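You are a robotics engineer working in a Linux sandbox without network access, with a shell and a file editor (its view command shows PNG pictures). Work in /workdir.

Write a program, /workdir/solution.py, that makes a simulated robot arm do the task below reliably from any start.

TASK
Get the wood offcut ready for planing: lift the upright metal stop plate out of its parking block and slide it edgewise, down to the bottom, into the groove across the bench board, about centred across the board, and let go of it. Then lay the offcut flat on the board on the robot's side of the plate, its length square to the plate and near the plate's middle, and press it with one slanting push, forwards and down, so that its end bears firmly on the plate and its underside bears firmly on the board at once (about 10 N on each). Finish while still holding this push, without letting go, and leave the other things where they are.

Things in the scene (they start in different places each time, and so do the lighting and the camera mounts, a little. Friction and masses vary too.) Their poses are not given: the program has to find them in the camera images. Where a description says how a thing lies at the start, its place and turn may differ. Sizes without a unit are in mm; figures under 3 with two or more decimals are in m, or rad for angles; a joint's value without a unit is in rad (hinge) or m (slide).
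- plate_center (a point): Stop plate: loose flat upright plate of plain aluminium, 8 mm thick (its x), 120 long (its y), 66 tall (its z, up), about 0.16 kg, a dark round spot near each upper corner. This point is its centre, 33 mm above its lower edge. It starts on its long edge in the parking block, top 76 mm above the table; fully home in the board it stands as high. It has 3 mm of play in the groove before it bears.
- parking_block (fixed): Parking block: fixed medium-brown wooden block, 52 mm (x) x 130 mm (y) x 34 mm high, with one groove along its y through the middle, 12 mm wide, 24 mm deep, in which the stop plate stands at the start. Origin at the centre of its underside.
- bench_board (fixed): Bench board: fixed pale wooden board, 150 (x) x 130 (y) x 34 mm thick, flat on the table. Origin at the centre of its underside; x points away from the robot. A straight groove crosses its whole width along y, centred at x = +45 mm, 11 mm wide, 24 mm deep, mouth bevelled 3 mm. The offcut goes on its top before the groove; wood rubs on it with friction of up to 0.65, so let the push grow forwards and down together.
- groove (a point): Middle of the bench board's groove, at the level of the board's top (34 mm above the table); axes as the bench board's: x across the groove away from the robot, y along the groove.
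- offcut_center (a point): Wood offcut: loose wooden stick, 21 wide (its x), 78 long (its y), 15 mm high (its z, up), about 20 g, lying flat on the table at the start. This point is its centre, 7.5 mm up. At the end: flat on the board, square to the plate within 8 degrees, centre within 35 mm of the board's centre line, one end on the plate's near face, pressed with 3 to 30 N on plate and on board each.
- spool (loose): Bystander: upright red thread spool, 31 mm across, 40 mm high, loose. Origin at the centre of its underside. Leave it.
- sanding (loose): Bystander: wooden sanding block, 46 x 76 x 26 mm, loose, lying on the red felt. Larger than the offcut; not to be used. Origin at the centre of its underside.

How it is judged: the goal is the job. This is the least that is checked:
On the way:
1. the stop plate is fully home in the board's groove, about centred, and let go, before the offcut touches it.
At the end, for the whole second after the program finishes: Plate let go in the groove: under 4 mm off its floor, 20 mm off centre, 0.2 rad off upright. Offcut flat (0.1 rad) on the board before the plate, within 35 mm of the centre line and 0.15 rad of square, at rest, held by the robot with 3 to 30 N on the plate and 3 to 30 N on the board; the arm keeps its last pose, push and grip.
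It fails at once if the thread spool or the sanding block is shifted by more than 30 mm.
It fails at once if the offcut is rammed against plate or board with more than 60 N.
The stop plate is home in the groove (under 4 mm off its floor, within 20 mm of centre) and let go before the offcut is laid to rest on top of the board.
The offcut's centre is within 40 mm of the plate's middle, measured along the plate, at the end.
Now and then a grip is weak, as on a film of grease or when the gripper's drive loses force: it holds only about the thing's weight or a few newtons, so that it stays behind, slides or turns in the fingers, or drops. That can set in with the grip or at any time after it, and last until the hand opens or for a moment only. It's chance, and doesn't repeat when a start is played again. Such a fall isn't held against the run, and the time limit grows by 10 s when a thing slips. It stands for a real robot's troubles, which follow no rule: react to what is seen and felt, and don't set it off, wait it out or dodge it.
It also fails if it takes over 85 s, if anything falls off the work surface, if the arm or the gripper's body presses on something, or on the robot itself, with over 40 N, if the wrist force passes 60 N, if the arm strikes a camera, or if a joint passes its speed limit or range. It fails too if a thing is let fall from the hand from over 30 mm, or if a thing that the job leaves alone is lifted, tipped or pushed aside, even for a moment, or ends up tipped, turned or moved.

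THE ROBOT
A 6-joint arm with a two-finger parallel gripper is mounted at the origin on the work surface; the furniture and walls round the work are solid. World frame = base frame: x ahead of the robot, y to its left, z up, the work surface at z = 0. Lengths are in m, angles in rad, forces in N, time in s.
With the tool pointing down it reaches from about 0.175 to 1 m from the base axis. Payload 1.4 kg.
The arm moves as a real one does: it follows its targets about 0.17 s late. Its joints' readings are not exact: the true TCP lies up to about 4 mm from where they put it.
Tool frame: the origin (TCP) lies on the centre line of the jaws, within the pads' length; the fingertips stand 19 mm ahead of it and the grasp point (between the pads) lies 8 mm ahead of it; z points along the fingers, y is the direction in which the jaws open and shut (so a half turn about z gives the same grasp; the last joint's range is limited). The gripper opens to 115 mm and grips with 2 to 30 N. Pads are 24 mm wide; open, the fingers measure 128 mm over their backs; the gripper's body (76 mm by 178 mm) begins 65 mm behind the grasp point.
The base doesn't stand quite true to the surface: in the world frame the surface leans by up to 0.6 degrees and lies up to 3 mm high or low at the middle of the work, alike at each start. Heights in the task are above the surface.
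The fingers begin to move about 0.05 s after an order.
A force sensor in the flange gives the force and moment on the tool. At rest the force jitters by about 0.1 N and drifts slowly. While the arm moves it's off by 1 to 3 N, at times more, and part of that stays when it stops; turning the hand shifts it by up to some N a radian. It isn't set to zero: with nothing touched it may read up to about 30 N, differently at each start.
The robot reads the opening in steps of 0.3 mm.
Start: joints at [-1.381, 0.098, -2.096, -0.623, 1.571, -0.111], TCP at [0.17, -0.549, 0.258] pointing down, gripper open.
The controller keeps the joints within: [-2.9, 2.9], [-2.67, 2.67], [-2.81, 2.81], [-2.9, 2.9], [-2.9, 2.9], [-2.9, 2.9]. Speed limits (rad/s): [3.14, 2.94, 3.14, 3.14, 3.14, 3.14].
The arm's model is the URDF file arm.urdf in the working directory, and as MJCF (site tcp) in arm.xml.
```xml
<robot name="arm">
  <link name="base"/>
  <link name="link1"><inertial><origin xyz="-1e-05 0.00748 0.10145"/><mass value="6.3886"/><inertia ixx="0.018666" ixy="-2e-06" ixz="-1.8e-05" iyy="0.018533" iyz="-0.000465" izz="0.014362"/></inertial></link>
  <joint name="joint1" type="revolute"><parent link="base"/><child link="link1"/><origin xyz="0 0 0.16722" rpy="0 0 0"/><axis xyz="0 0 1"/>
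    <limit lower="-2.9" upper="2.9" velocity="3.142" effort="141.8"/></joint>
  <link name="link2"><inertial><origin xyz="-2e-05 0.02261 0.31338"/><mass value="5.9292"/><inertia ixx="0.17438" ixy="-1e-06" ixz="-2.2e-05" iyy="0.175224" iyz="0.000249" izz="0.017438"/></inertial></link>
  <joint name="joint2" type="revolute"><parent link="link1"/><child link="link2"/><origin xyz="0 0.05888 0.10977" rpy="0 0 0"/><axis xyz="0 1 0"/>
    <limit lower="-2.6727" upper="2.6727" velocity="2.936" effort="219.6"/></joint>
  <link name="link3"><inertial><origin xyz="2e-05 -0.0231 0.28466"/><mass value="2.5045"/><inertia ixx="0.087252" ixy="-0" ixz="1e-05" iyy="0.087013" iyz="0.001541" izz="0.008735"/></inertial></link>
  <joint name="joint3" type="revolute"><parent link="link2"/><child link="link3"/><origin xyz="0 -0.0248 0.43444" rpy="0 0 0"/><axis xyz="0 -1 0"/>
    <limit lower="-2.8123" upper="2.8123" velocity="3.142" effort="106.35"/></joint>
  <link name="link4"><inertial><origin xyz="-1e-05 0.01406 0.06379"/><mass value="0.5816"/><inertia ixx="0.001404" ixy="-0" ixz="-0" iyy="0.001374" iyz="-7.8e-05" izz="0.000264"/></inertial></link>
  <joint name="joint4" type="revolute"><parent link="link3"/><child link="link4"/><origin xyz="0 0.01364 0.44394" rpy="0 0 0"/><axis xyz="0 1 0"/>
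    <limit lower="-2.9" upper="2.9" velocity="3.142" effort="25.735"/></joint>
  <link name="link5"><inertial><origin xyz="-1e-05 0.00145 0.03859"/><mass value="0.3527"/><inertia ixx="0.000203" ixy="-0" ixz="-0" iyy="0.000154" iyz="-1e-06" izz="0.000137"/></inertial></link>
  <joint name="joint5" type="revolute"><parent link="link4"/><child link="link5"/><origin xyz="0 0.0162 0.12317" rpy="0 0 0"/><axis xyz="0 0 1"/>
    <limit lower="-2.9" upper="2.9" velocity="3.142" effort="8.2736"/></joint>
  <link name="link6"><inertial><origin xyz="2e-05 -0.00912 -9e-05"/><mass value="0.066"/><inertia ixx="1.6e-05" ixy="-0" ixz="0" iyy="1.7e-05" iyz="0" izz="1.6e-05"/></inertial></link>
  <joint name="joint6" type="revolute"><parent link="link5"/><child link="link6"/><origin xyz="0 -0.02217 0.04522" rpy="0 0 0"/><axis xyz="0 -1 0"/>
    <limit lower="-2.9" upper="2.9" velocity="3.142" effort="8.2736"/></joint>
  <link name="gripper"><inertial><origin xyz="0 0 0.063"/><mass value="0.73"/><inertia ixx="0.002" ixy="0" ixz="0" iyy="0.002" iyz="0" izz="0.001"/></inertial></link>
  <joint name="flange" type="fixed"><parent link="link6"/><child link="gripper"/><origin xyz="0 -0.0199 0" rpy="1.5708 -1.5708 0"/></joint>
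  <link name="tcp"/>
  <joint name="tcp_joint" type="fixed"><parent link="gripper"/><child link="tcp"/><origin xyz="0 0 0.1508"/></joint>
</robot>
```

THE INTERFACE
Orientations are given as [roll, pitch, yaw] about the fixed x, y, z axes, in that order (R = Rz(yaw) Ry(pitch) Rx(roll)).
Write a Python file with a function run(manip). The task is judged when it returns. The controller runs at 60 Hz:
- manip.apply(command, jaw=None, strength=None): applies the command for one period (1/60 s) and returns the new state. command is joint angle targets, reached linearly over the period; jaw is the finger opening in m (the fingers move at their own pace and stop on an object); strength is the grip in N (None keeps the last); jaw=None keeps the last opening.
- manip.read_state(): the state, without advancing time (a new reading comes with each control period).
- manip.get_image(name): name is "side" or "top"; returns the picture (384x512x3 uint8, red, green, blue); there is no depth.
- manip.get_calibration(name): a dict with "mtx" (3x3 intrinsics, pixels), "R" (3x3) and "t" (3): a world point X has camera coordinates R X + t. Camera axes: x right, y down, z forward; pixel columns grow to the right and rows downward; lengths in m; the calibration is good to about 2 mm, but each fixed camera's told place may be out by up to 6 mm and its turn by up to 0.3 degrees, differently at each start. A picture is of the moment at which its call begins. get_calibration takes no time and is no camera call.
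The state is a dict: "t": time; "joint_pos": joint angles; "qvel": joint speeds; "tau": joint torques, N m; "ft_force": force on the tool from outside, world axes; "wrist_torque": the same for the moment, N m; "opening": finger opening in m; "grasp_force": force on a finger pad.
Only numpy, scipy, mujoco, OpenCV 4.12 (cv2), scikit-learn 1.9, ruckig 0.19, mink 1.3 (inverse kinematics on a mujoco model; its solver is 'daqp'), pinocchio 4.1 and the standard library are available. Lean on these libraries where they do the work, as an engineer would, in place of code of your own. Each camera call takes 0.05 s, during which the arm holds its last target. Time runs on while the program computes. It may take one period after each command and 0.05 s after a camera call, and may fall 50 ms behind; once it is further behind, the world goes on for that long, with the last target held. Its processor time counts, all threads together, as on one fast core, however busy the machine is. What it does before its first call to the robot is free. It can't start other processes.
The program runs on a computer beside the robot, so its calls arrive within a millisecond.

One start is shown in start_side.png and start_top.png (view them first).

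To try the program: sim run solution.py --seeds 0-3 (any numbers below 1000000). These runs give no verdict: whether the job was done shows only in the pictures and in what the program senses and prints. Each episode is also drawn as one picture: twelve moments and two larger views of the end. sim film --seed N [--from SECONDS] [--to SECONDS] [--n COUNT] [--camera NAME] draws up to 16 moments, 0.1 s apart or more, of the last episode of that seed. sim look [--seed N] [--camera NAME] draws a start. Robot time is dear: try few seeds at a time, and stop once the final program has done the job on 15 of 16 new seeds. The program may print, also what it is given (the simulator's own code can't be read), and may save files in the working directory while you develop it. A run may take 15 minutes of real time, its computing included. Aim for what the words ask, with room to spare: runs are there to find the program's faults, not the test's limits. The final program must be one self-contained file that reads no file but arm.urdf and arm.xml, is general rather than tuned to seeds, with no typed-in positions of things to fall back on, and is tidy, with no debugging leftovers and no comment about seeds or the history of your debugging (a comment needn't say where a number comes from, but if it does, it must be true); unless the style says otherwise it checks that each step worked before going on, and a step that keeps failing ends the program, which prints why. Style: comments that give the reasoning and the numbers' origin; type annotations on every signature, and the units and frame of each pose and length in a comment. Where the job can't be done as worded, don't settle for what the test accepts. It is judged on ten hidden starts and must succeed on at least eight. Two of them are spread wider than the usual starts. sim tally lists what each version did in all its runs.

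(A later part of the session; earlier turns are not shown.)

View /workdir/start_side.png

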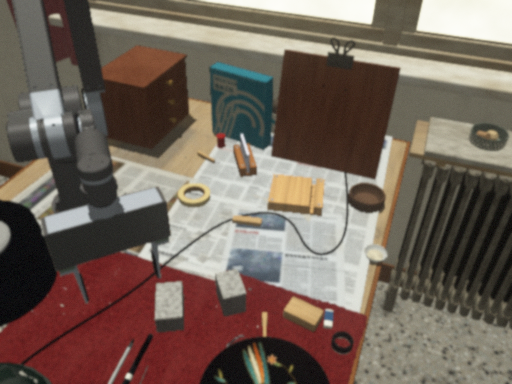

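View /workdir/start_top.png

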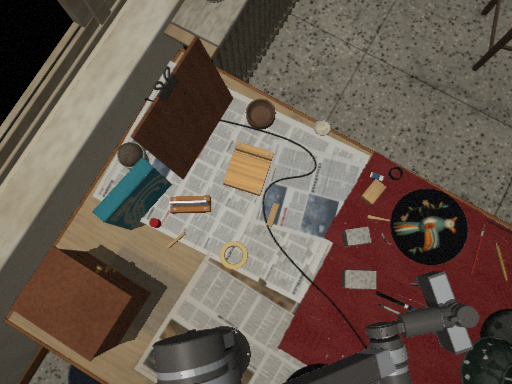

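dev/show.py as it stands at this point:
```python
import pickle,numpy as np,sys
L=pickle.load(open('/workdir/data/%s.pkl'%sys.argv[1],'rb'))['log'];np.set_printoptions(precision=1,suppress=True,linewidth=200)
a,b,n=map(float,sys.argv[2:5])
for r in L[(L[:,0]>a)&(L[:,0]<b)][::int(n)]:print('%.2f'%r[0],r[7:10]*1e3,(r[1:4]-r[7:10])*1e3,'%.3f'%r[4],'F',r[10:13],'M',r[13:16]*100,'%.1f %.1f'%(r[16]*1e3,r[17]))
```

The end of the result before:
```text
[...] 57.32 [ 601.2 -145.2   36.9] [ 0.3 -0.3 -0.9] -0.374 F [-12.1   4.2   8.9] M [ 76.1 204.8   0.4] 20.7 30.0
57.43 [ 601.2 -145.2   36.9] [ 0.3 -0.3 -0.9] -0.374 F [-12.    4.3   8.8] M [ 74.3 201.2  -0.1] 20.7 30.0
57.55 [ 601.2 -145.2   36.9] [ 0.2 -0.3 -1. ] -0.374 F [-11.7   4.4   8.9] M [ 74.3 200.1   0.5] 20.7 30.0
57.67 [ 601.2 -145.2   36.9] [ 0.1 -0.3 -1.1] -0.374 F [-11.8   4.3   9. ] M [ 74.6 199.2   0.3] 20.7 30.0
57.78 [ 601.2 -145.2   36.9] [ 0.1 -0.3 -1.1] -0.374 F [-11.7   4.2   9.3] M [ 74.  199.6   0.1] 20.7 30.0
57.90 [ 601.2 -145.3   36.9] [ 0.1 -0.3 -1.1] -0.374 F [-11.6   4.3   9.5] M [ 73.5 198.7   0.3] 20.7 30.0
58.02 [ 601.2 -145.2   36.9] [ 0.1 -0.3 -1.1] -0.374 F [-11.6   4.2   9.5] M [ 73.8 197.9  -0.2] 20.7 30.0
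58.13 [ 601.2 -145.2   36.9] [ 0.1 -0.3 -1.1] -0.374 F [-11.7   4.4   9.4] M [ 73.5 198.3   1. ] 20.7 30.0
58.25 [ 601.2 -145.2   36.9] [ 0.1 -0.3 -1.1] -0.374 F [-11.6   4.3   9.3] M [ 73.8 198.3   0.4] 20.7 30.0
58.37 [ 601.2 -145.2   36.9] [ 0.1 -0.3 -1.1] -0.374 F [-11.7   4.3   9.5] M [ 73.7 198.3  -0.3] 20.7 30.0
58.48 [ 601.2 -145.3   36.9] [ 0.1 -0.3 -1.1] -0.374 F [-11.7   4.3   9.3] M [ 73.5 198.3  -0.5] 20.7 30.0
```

```bash
cd /workdir; python - <<'E'
import pickle,numpy as np
L=pickle.load(open('data/run_18424266.pkl','rb'))['log'];f=np.linalg.norm(L[:,10:13],axis=1);print(L[f>18][:,0].round(2))
for n in ('18424266','18417368','18416326'):
    L=pickle.load(open(f'data/run_{n}.pkl','rb'))['log'];v=np.linalg.norm(np.diff(L[:,7:10],axis=0),axis=1)*60
    d=np.linalg.norm(L[15:,10:13]-L[:-15,10:13],axis=1);m=v[14:]>.05;print(np.sort(d[m])[-8:].round(1),L[15:,0][m][np.argsort(d[m])[-8:]].round(1))
E
python dev/show.py run_18424266 7.5 25 8
```

```text
[ 0.62  0.64  0.66  0.68  0.69  0.71  0.72  0.74  0.76  0.78  0.79  0.81
  0.82  0.84  0.86  0.88  0.89  0.91  0.92  0.94  0.96  0.98  0.99  1.01
  1.02  1.04  1.06 10.11 10.12 10.14 33.24 33.26 33.28 33.29 33.31 33.33
 43.53 43.55 43.57 43.58 43.6  43.62 43.63 53.8  53.82 53.83 53.85 53.87
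 53.88 53.9  53.92 53.93 53.95 53.97 53.98 54.   54.02 54.03 54.05 54.07
 54.08 54.1 ]
[15.8 16.  16.  16.3 16.5 22.5 30.5 51. ] [ 5.7  5.7  5.7  5.7  5.7  1.3 10.1 10.1]
[15.1 15.2 15.4 16.  16.1 16.1 16.2 16.4] [5.8 5.7 5.7 5.7 5.7 5.7 1.3 5.7]
[12.4 13.6 13.6 14.  14.2 14.4 14.4 14.5] [6.  6.  6.  6.  5.9 5.9 6.  5.9]
7.51 [ 438.4 -134.    67.6] [ -1.3   0.2 -22.3] -1.883 F [ 0.2  0.4 -0.4] M [-0.7 -0.4 -0.7] 78.2 0.0
7.64 [ 436.2 -133.1   46.9] [ 0.9 -0.7 -5.7] -1.883 F [-0.1  0.2 -0.6] M [-0.  -0.8 -0. ] 78.2 0.0
7.78 [ 435.6 -132.9   39.7] [ 1.5 -0.9  1.4] -1.883 F [-0.5  0.7 -0.8] M [ 0.3 -0.  -0.4] 78.2 0.0
7.91 [ 437.1 -133.6   41.3] [ 0.  -0.2 -0.1] -1.883 F [-0.6  0.1 -0.5] M [-0.2 -1.5  0.2] 78.2 0.0
8.04 [ 437.6 -133.9   42. ] [-0.5  0.1 -0.9] -1.883 F [-0.3  0.4 -0.3] M [-0.2 -1.1 -0.1] 78.2 0.0
8.18 [ 437.6 -134.    42.1] [-0.5  0.2 -1.5] -1.883 F [ 0.   0.  -0.2] M [ 0.1 -0.  -0.6] 78.2 0.0
8.31 [ 437.8 -134.    41.8] [-0.6  0.3 -2.9] -1.883 F [-0.1  0.3 -0.3] M [-0.2 -0.3  0. ] 78.2 0.0
8.44 [ 437.3 -133.9   39.8] [-0.2  0.1 -2.4] -1.883 F [ 0.8 -0.3 -0.1] M [ 0.3  0.8 -0.7] 78.2 0.0
8.57 [ 437.1 -133.8   37.6] [ 0.  -0.  -1.9] -1.883 F [ 0.1 -0.2 -0.5] M [-0.1 -0.1  0.2] 78.2 0.0
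8.71 [ 437.1 -133.8   36. ] [ 0.  -0.  -1.8] -1.883 F [ 0.  -0.2 -0.2] M [-0.1  0.5  0.2] 78.2 0.0
8.84 [ 437.1 -133.8   34.4] [-0.   0.  -1.9] -1.883 F [ 0.3 -0.3  0.3] M [ 0.3  1.1 -0.4] 78.2 0.0
8.97 [ 437.1 -133.8   32.8] [-0.   0.  -1.9] -1.883 F [ 0.4  0.1 -0.1] M [ 0.4  0.5 -0.5] 78.2 0.0
9.11 [ 437.1 -133.8   31.2] [-0.   0.  -1.9] -1.883 F [-0.   0.2  0.2] M [ 0.1  0.6 -0.7] 78.2 0.0
9.24 [ 437.1 -133.8   29.6] [-0.   0.  -1.9] -1.883 F [ 0.3 -0.2 -0.4] M [ 0.3 -0.4  0.1] 78.2 0.0
9.38 [ 437.1 -133.8   28. ] [-0.   0.  -1.9] -1.883 F [0.1 0.1 0.5] M [ 0.3  0.8 -0.6] 78.2 0.0
9.51 [ 437.1 -133.8   26.4] [-0.   0.  -1.9] -1.883 F [-0.1 -0.3  0.3] M [0.6 1.2 0.1] 78.2 0.0
9.64 [ 437.1 -133.8   24.9] [ 0.  -0.  -0.7] -1.883 F [-0.  -0.2  0.8] M [ 0.3  1.  -0.3] 78.2 0.0
9.78 [ 437.  -133.7   24.1] [ 0.1 -0.1  0.1] -1.883 F [0.  0.1 0.4] M [-0.2  0.9 -0.7] 78.2 0.0
9.91 [ 437.1 -133.8   24.1] [ 0. -0.  0.] -1.883 F [-0.   0.1  0.2] M [ 0.2 -0.1 -0.1] 65.7 0.0
10.04 [ 436.7 -133.6   24. ] [ 0.4 -0.1  0.2] -1.883 F [-5.7  1.9  5.6] M [ 40.6 120.7   5.8] 60.3 3.0
10.18 [ 433.1 -132.    22.1] [ 4.  -1.7  2.1] -1.883 F [0.3 0.7 0. ] M [ 4.8  0.7 -0. ] 53.6 0.0
10.31 [ 437.7 -134.2   24.5] [-0.6  0.4 -0.4] -1.883 F [ 0.3 -0.1 -0.7] M [-0.7 -1.3 -0.5] 66.7 0.0
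10.44 [ 438.2 -134.4   24.7] [-1.   0.6 -0.6] -1.883 F [-0.1  0.2 -0.5] M [-0.3 -0.5 -0.4] 68.3 0.0
10.57 [ 438.2 -134.3   24.7] [-1.   0.6 -0.3] -1.883 F [-0.1  0.2 -0.5] M [-0.  -0.5 -0.2] 68.3 0.0
10.71 [ 438.  -134.2   24.7] [-0.9  0.5  5.1] -1.883 F [ 0.3  0.4 -0.6] M [-0.6 -0.8 -1.2] 68.3 0.0
10.84 [ 437.  -133.8   27.9] [ 0.2  0.  10.5] -1.883 F [-0.2 -0.6 -1. ] M [ 0.3 -0.3  0.6] 68.3 0.0
10.97 [ 437.6 -134.    37. ] [-0.4  0.3  4.1] -1.883 F [ 0.3 -0.  -0. ] M [-0.2  0.1  0.4] 68.3 0.0
11.11 [ 438.4 -134.4   42.3] [-2.   0.9 -1.1] -1.883 F [-0.   0.4 -0. ] M [-1.  -0.8 -0.4] 68.3 0.0
11.24 [ 436.8 -133.7   41.6] [-3.7  1.2 -0.4] -1.883 F [ 0.2 -0.2  0.1] M [-0.5 -1.2  0.6] 68.3 0.0
11.38 [ 433.1 -132.1   40.1] [-0.4 -0.2  1. ] -1.883 F [ 0.  -0.5 -0.4] M [ 0.5  1.3 -0. ] 68.3 0.0
11.51 [ 432.3 -132.    40.4] [ 0.4 -0.4  0.7] -1.883 F [ 0.1 -0.3 -0.3] M [ 0.5 -0.2  0.3] 68.3 0.0
11.64 [ 432.6 -132.2   40.8] [ 0.2 -0.2  0.3] -1.883 F [ 0.3  0.2 -0.6] M [-0.4 -0.2 -0.3] 68.3 0.0
11.78 [ 432.6 -132.3   41. ] [ 0.1 -0.1  0.2] -1.883 F [ 0.4  0.  -0.4] M [-0.2 -0.1 -0.6] 68.3 0.0
11.91 [ 432.7 -132.3   41. ] [ 0.1 -0.1  0.1] -1.883 F [ 0.2 -0.  -0. ] M [-0.3  0.3 -0.2] 60.6 0.0
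12.04 [ 432.7 -132.3   41.1] [ 0.1 -0.   0.1] -1.883 F [ 0.2 -0.2  0.1] M [ 0.2  1.  -0.3] 40.8 0.0
12.18 [ 432.7 -132.3   41.1] [ 0.1 -0.   0. ] -1.883 F [0.2 0.  0. ] M [-0.5 -0.2 -0.3] 19.5 0.0
12.31 [ 432.7 -132.3   41.1] [ 0. -0.  0.] -1.883 F [ 0.3 -0.2 -0.4] M [-0.8  0.8 -0.7] 8.0 5.0
12.44 [ 432.7 -132.3   41.1] [ 0. -0.  0.] -1.883 F [ 0.2 -0.1 -0.1] M [ 0.7  4.3 -0.3] 8.0 30.0
12.57 [ 432.7 -132.3   41.1] [ 0. -0.  0.] -1.883 F [ 0.1 -0.1  0.1] M [ 0.1  4.2 -0.6] 8.0 30.0
12.71 [ 432.7 -132.3   41.2] [ 0.1 -0.   2.4] -1.883 F [ 0.3 -0.3 -1.8] M [ 1.4  1.1 -0.3] 8.0 30.0
12.84 [ 432.4 -132.2   42.8] [ 0.4 -0.2  9.8] -1.883 F [-0.1  0.3 -2. ] M [1.4 0.8 0. ] 8.0 30.0
12.97 [ 432.3 -132.1   50.5] [ 0.5 -0.2 15.2] -1.883 F [ 0.2  0.1 -2.8] M [ 0.7 -0.1 -0.5] 8.0 30.0
13.11 [ 433.  -132.4   63.9] [-0.2  0.1 15.2] -1.883 F [ 0.1  0.1 -2.1] M [ 1.  -0.   0.1] 8.0 30.0
13.24 [ 433.  -132.5   77.4] [-0.2  0.1 12.8] -1.883 F [-0.1  0.2 -2.5] M [ 0.7 -0.4 -0.1] 8.0 30.0
13.38 [ 432.9 -132.4   89. ] [-0.1  0.   5.8] -1.883 F [-0.   0.1 -2.3] M [2.  0.9 0.2] 8.0 30.0
13.51 [ 433.4 -132.6   94.9] [-0.5  0.2  0.2] -1.883 F [-0.4  0.5 -1.7] M [ 0.8 -0.5  0. ] 8.0 30.0
13.64 [ 433.  -132.4   94.9] [ 5.4 -0.7  0.2] -1.884 F [-0.   0.4 -2.2] M [ 2.2  2.2 -0.5] 8.0 30.0
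13.78 [ 437.3 -133.3   94.8] [18.6 -2.2  0.3] -1.890 F [-0.7  0.2 -2.2] M [1.6 6.5 0.4] 8.0 30.0
13.91 [ 453.3 -135.6   95.2] [32.5 -4.  -0. ] -1.898 F [-1.3  0.4 -1.7] M [1.7 6.  0.1] 8.0 30.0
14.04 [ 480.8 -139.5   95.1] [46.5 -5.9  0. ] -1.911 F [-1.5  0.2 -1.7] M [2.5 6.3 0. ] 8.0 30.0
14.18 [ 519.6 -145.    95. ] [52.  -6.4  0.1] -1.924 F [ 0.2  0.  -1.1] M [1.6 3.9 0.1] 8.0 30.0
14.31 [ 563.  -151.2   94.9] [43.6 -5.1  0.3] -1.934 F [ 0.8  1.  -2.8] M [ 0.3 -3.2 -0.5] 8.0 30.0
14.44 [ 599.8 -156.2   94.4] [29.5 -3.2  0.8] -1.941 F [ 0.6 -0.6 -1.4] M [-0.4 -6.5  0.4] 8.0 30.0
14.57 [ 624.7 -159.4   93.9] [14.9 -1.3  1.2] -1.944 F [-0.2  0.7 -1.9] M [ 0.4 -5.8 -1. ] 8.0 30.0
14.71 [ 637.2 -161.    93.8] [3.4 0.1 1.4] -1.944 F [ 0.7 -0.1 -2.1] M [-0.6 -7.6  0.9] 8.0 30.0
14.84 [ 639.2 -160.9   94. ] [ 1.4 -0.1  1.2] -1.944 F [-0.5 -0.2 -2. ] M [ 1.  -1.9  0.4] 8.0 30.0
14.97 [ 639.3 -160.7   94. ] [ 1.4 -0.3  1.2] -1.944 F [-0.5 -0.1 -2. ] M [ 0.8  0.4 -0.4] 8.0 30.0
15.11 [ 640.  -160.9   94.6] [ 0.6 -0.1  0.5] -1.944 F [-1.   0.5 -2. ] M [ 0.9 -0.5 -0.4] 8.0 30.0
15.24 [ 640.4 -160.9   95. ] [ 0.2 -0.  -0.8] -1.944 F [ 0. -0. -0.] M [ 0.5 -0.3 -0.4] 8.0 30.0
15.38 [ 640.5 -160.9   95. ] [ 0.1 -0.  -2.2] -1.944 F [-0.1  0.2  0.1] M [0.2 1.  0.5] 8.0 30.0
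15.51 [ 640.8 -161.    94.1] [-0.2  0.  -2.6] -1.944 F [0.1 0.3 0.9] M [ 0.3  1.1 -0. ] 8.0 30.0
15.64 [ 640.7 -160.9   92.1] [-0.1  0.  -2. ] -1.944 F [ 0.4 -0.1  0.6] M [ 0.5  1.3 -0.1] 8.0 30.0
15.78 [ 640.8 -161.    90.5] [-0.1  0.  -1.7] -1.944 F [0.6 0.  0.3] M [0.8 0.8 0.1] 8.0 30.0
15.91 [ 640.9 -161.    89.3] [-0.3  0.1 -1.8] -1.944 F [0.6 0.4 0.6] M [ 0.3  1.3 -0.9] 8.0 30.0
16.04 [ 641.  -161.    88.1] [-0.4  0.1 -1.9] -1.944 F [ 0.4 -0.2  1. ] M [0.7 1.5 0.2] 8.0 30.0
16.18 [ 640.9 -161.    86.6] [-0.3  0.1 -1.8] -1.944 F [ 0.6 -0.1  0.7] M [ 1.1  1.7 -0.2] 8.0 30.0
16.31 [ 640.7 -160.9   85.1] [-0.1  0.  -1.7] -1.944 F [ 1.1 -0.2  0.6] M [0.8 1.9 0.1] 8.0 30.0
16.44 [ 640.7 -160.9   83.8] [ 0.  -0.  -1.6] -1.944 F [ 1.1 -0.   0.2] M [ 0.3  2.1 -0.5] 8.0 30.0
16.57 [ 640.8 -161.    82.4] [ 0.  -0.  -1.6] -1.944 F [ 0.9 -0.2  0.7] M [ 1.   1.2 -0.1] 8.0 30.0
16.71 [ 640.8 -161.    81.1] [ 0.  -0.  -1.6] -1.944 F [ 0.7 -0.4  0.3] M [0.6 0.9 0.5] 8.0 30.0
16.84 [ 640.8 -161.    79.7] [-0.  -0.  -1.6] -1.944 F [ 0.4 -0.5  0.4] M [0.6 0.9 0.6] 8.0 30.0
16.98 [ 640.8 -161.    78.4] [-0.  -0.  -1.6] -1.944 F [ 0.8 -0.4  0.4] M [0.6 1.8 0.5] 8.0 30.0
17.11 [ 640.8 -161.    77.1] [ 0.  -0.  -1.6] -1.944 F [ 0.7 -0.1  0.3] M [ 0.1  0.7 -0.1] 8.0 30.0
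17.24 [ 640.8 -161.    75.7] [-0.  -0.  -1.6] -1.944 F [ 0.6 -0.   0.2] M [1.  1.  0.3] 8.0 30.0
17.38 [ 640.9 -161.    74.4] [-0.  -0.  -1.6] -1.944 F [0.4 0.1 0.6] M [0.7 1.3 0.1] 8.0 30.0
17.51 [ 640.8 -161.    73.1] [ 0.  -0.  -1.6] -1.944 F [ 1.  -0.4 -0.1] M [ 0.9  1.3 -0.1] 8.0 30.0
17.64 [ 640.8 -161.    71.7] [ 0.1 -0.  -1.6] -1.944 F [ 0.9 -0.5  0.4] M [0.2 0.6 0.2] 8.0 30.0
17.77 [ 640.8 -161.    70.4] [ 0.1 -0.  -1.5] -1.944 F [ 0.8 -0.3  0.4] M [0.5 1.8 0.3] 8.0 30.0
17.91 [ 640.9 -161.    69. ] [ 0.1 -0.  -1.5] -1.944 F [ 0.5 -0.2  0.5] M [0.8 1.1 0.4] 8.0 30.0
18.04 [ 640.9 -161.    67.7] [ 0.1 -0.  -1.5] -1.944 F [ 0.7 -0.6  0.7] M [1.  1.5 0.2] 8.0 30.0
18.18 [ 640.9 -161.    66.3] [ 0.1 -0.  -1.5] -1.944 F [ 1.2 -0.3  0.8] M [ 0.7  2.2 -0.5] 8.0 30.0
18.31 [ 640.9 -161.    65. ] [ 0.1 -0.1 -1.5] -1.944 F [1.  0.2 1. ] M [ 0.8  2.1 -0.2] 8.0 30.0
18.44 [ 640.8 -161.    63.6] [ 0.2 -0.1 -1.5] -1.944 F [0.5 0.1 1. ] M [ 0.5  1.6 -0. ] 8.0 30.0
18.57 [ 640.8 -161.    62.2] [ 0.2 -0.1 -1.4] -1.944 F [0.7 0.2 0.2] M [ 0.1  1.4 -0.2] 8.0 30.0
18.71 [ 640.8 -161.    60.9] [ 0.2 -0.1 -1.4] -1.944 F [ 0.9 -0.3  0.8] M [1.2 1.9 0.2] 8.0 30.0
18.84 [ 640.7 -160.9   59.5] [ 0.3 -0.1 -1.3] -1.944 F [0.6 0.3 0.5] M [ 5.  11.4  2. ] 8.0 30.0
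18.98 [ 640.7 -160.9   58.1] [ 0.3 -0.1 -1.3] -1.944 F [0.2 0.7 0.5] M [ 5.7 12.5  2.7] 8.0 30.0
19.11 [ 640.7 -161.    56.8] [ 0.3 -0.1 -1.3] -1.944 F [-0.3  0.3  0.5] M [ 9.3 21.8  5.7] 8.0 30.0
19.24 [ 640.8 -161.    55.5] [ 0.3 -0.1 -1.4] -1.944 F [-0.6  0.4  0.9] M [12.8 30.5  7.1] 8.0 30.0
19.38 [ 640.8 -161.    54.2] [ 0.2 -0.1 -1.4] -1.944 F [-0.7  0.7  0.5] M [16.4 37.1  9. ] 8.0 30.0
19.51 [ 640.8 -161.    52.9] [ 0.2 -0.1 -1.4] -1.943 F [-0.9  0.6  0.5] M [18.  42.  10.3] 8.0 30.0
19.64 [ 640.8 -161.    51.6] [ 0.1 -0.  -1.4] -1.943 F [-1.6  0.6  0.6] M [19.3 44.7 11.5] 8.0 30.0
19.77 [ 640.8 -161.    50.3] [-0.1  0.  -1.5] -1.942 F [-1.1  0.4  1. ] M [20.  45.5 11.2] 8.0 30.0
19.91 [ 640.9 -161.    49.1] [-0.2  0.1 -1.6] -1.942 F [-1.5  0.6  0.4] M [18.9 45.6 12.1] 8.0 30.0
20.04 [ 640.9 -161.    47.8] [-0.3  0.1 -1.7] -1.941 F [-1.2  0.7  0.6] M [18.8 43.5 11.2] 8.0 30.0
20.18 [ 640.9 -161.    46.6] [-0.4  0.1 -1.8] -1.940 F [-1.3  0.5  0.5] M [17.5 40.2 10.7] 8.0 30.0
20.31 [ 640.9 -161.    45.3] [-0.4  0.2 -1.8] -1.940 F [-1.1  0.3  0.6] M [15.9 36.8  9.3] 8.0 30.0
20.44 [ 640.8 -161.    44. ] [-0.5  0.2 -1.9] -1.939 F [-0.8  0.3  0.8] M [14.  31.   8.4] 8.0 30.0
20.57 [ 640.8 -161.    42.7] [-0.4  0.2 -1.9] -1.939 F [-0.2  0.2  0.3] M [10.6 22.7  5.8] 8.0 30.0
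20.71 [ 640.8 -161.    41.4] [-0.4  0.1 -1.9] -1.939 F [0.6 0.2 0.2] M [ 4.9 11.8  3.1] 8.0 30.0
20.84 [ 640.7 -161.    40. ] [-0.3  0.1 -1.8] -1.939 F [ 0.3 -0.2  0.9] M [1.  2.5 0.6] 8.0 30.0
20.98 [ 641.1 -161.1   39.9] [-1.1  0.4  0.1] -1.939 F [-5.4  1.9 12.2] M [ 39.9 134.3  19.1] 8.0 30.1
21.11 [ 640.9 -161.    40. ] [-1.3  0.5  0.1] -1.937 F [-1.   1.1  4.8] M [ 9.4 41.1 15.2] 8.0 30.0
21.24 [ 640.4 -160.9   40. ] [-0.9  0.4 -0.1] -1.937 F [ 0.7 -0.1  3.3] M [-10.9  -5.4   1.2] 8.0 30.0
21.38 [ 640.1 -160.8   40. ] [-0.4  0.2 -0.3] -1.937 F [ 1.2 -0.1  3.4] M [-10.5  -6.4   0.5] 8.0 30.0
21.51 [ 640.  -160.7   40. ] [-0.3  0.2 -0.4] -1.937 F [ 1.4 -0.2  3.5] M [-11.7  -7.6   0. ] 8.0 30.0
21.64 [ 640.  -160.7   40. ] [-0.2  0.2 -0.6] -1.937 F [ 1.6 -0.2  3.8] M [-11.4  -8.9   0.4] 8.0 30.0
21.77 [ 640.  -160.7   40. ] [-0.2  0.1 -0.5] -1.937 F [ 1.5 -0.1  3.8] M [-11.8  -9.1   0.1] 8.0 30.0
21.91 [ 640.  -160.7   40. ] [-0.1  0.1  2. ] -1.937 F [ 1.9 -0.5  5.2] M [-13.8 -14.9   0.4] 8.0 30.0
22.04 [ 638.9 -160.3   40.1] [ 1.  -0.3  2.4] -1.937 F [ 1.  -0.8  0.1] M [0.  1.  0.5] 8.0 30.0
22.18 [ 638.9 -160.3   41.2] [ 1.  -0.3  1.3] -1.937 F [ 0.9 -0.3  0.4] M [ 0.1  0.1 -0.7] 8.0 30.0
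22.31 [ 639.  -160.3   41.6] [ 1.4 -0.5  0.9] -1.937 F [1.1 0.2 0.2] M [-0.3  1.1 -0.5] 8.0 30.0
22.44 [ 639.5 -160.5   41.9] [ 1.6 -0.6  0.5] -1.937 F [ 0.5 -0.7 -0.2] M [0.5 1.1 0.2] 8.0 30.0
22.57 [ 641. -161.   43.] [ 0.9 -0.4 -0.5] -1.937 F [ 0.3 -0.6 -0.2] M [ 3.3 10.1  3.2] 8.0 30.0
22.71 [ 641.2 -161.    42.6] [ 1.4 -0.7 -0.2] -1.937 F [-2.5  0.5  0.4] M [25.5 64.3 15.1] 8.0 30.0
22.84 [ 641.4 -161.1   41.8] [-0.2 -0.1  0.7] -1.937 F [-4.6  1.7  0.9] M [ 46.1 114.8  20.1] 8.0 30.0
22.98 [ 641.3 -161.    41.5] [-0.8  0.2  1. ] -1.937 F [-2.7  1.1  0.7] M [30.4 70.8 16.7] 8.0 30.0
23.11 [ 641.  -160.9   41.8] [-1.3  0.4  0.7] -1.937 F [-0.2 -0.1  0.2] M [ 5.8 15.6  3.5] 8.0 30.0
23.24 [ 640.6 -160.8   42.7] [-1.6  0.5 -0.2] -1.937 F [ 0.6 -0.3  0.3] M [0.7 0.1 0.1] 8.0 30.0
23.38 [ 639.5 -160.4   42.7] [-1.3  0.4 -0.3] -1.937 F [0.7 0.2 0.3] M [ 0.6  1.  -0.7] 8.0 30.0
23.51 [ 638.6 -160.1   42.6] [-1.1  0.4 -0.1] -1.937 F [ 1.2 -0.9  0.2] M [ -3.2 -12.9   5.6] 8.0 30.0
23.64 [ 638.4 -160.    43.1] [-1.7  0.6 -0.6] -1.937 F [ 3.6 -1.4 -0.5] M [-20.1 -57.7  16.9] 8.0 30.0
23.77 [ 638.4 -160.    43.4] [ 0.7 -0.3 -1. ] -1.937 F [ 4.7 -1.8 -0.1] M [-29.8 -83.5  21.2] 8.0 30.0
23.91 [ 638.6 -160.1   43.3] [ 1.2 -0.5 -0.9] -1.937 F [ 1.5 -0.7  0.8] M [ -6.4 -14.4   4.8] 8.0 30.0
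24.04 [ 639.1 -160.3   42.4] [ 0.7 -0.4 -0.9] -1.937 F [ 0.6 -0.   0.2] M [-0.5  0.4 -0.2] 8.0 30.0
24.18 [ 639.2 -160.3   41.3] [ 0.7 -0.3 -0.6] -1.937 F [1.1 0.  0.4] M [0.7 2.  0.1] 8.0 30.0
24.31 [ 639.4 -160.4   40.6] [ 0.4 -0.2 -0.7] -1.937 F [ 0.8 -0.2  0.3] M [ 1.   1.8 -0. ] 8.0 30.0
24.44 [ 639.7 -160.5   40. ] [ 0.2 -0.1 -0.8] -1.937 F [ 0.7 -0.2  1. ] M [ 0.7  4.6 -0.3] 8.0 30.0
24.57 [ 640.3 -160.8   40. ] [-0.5  0.1  0. ] -1.937 F [ 0.4 -0.2  4. ] M [-2.  16.7 -0.7] 8.0 30.0
24.71 [ 640.4 -160.8   39.9] [-0.5  0.2  0. ] -1.937 F [ 0.7 -0.5  2.7] M [-0.8  0.9  0.5] 17.5 0.0
24.84 [ 640.2 -160.7   39.8] [-0.4  0.1  0.1] -1.937 F [ 0.6 -0.4  2.6] M [-0.   2.1  0.8] 29.0 0.0
24.98 [ 640.1 -160.7   39.7] [-0.3  0.1  0.2] -1.937 F [ 1.  -0.6  2.7] M [0.  1.7 0.8] 30.0 0.0
```

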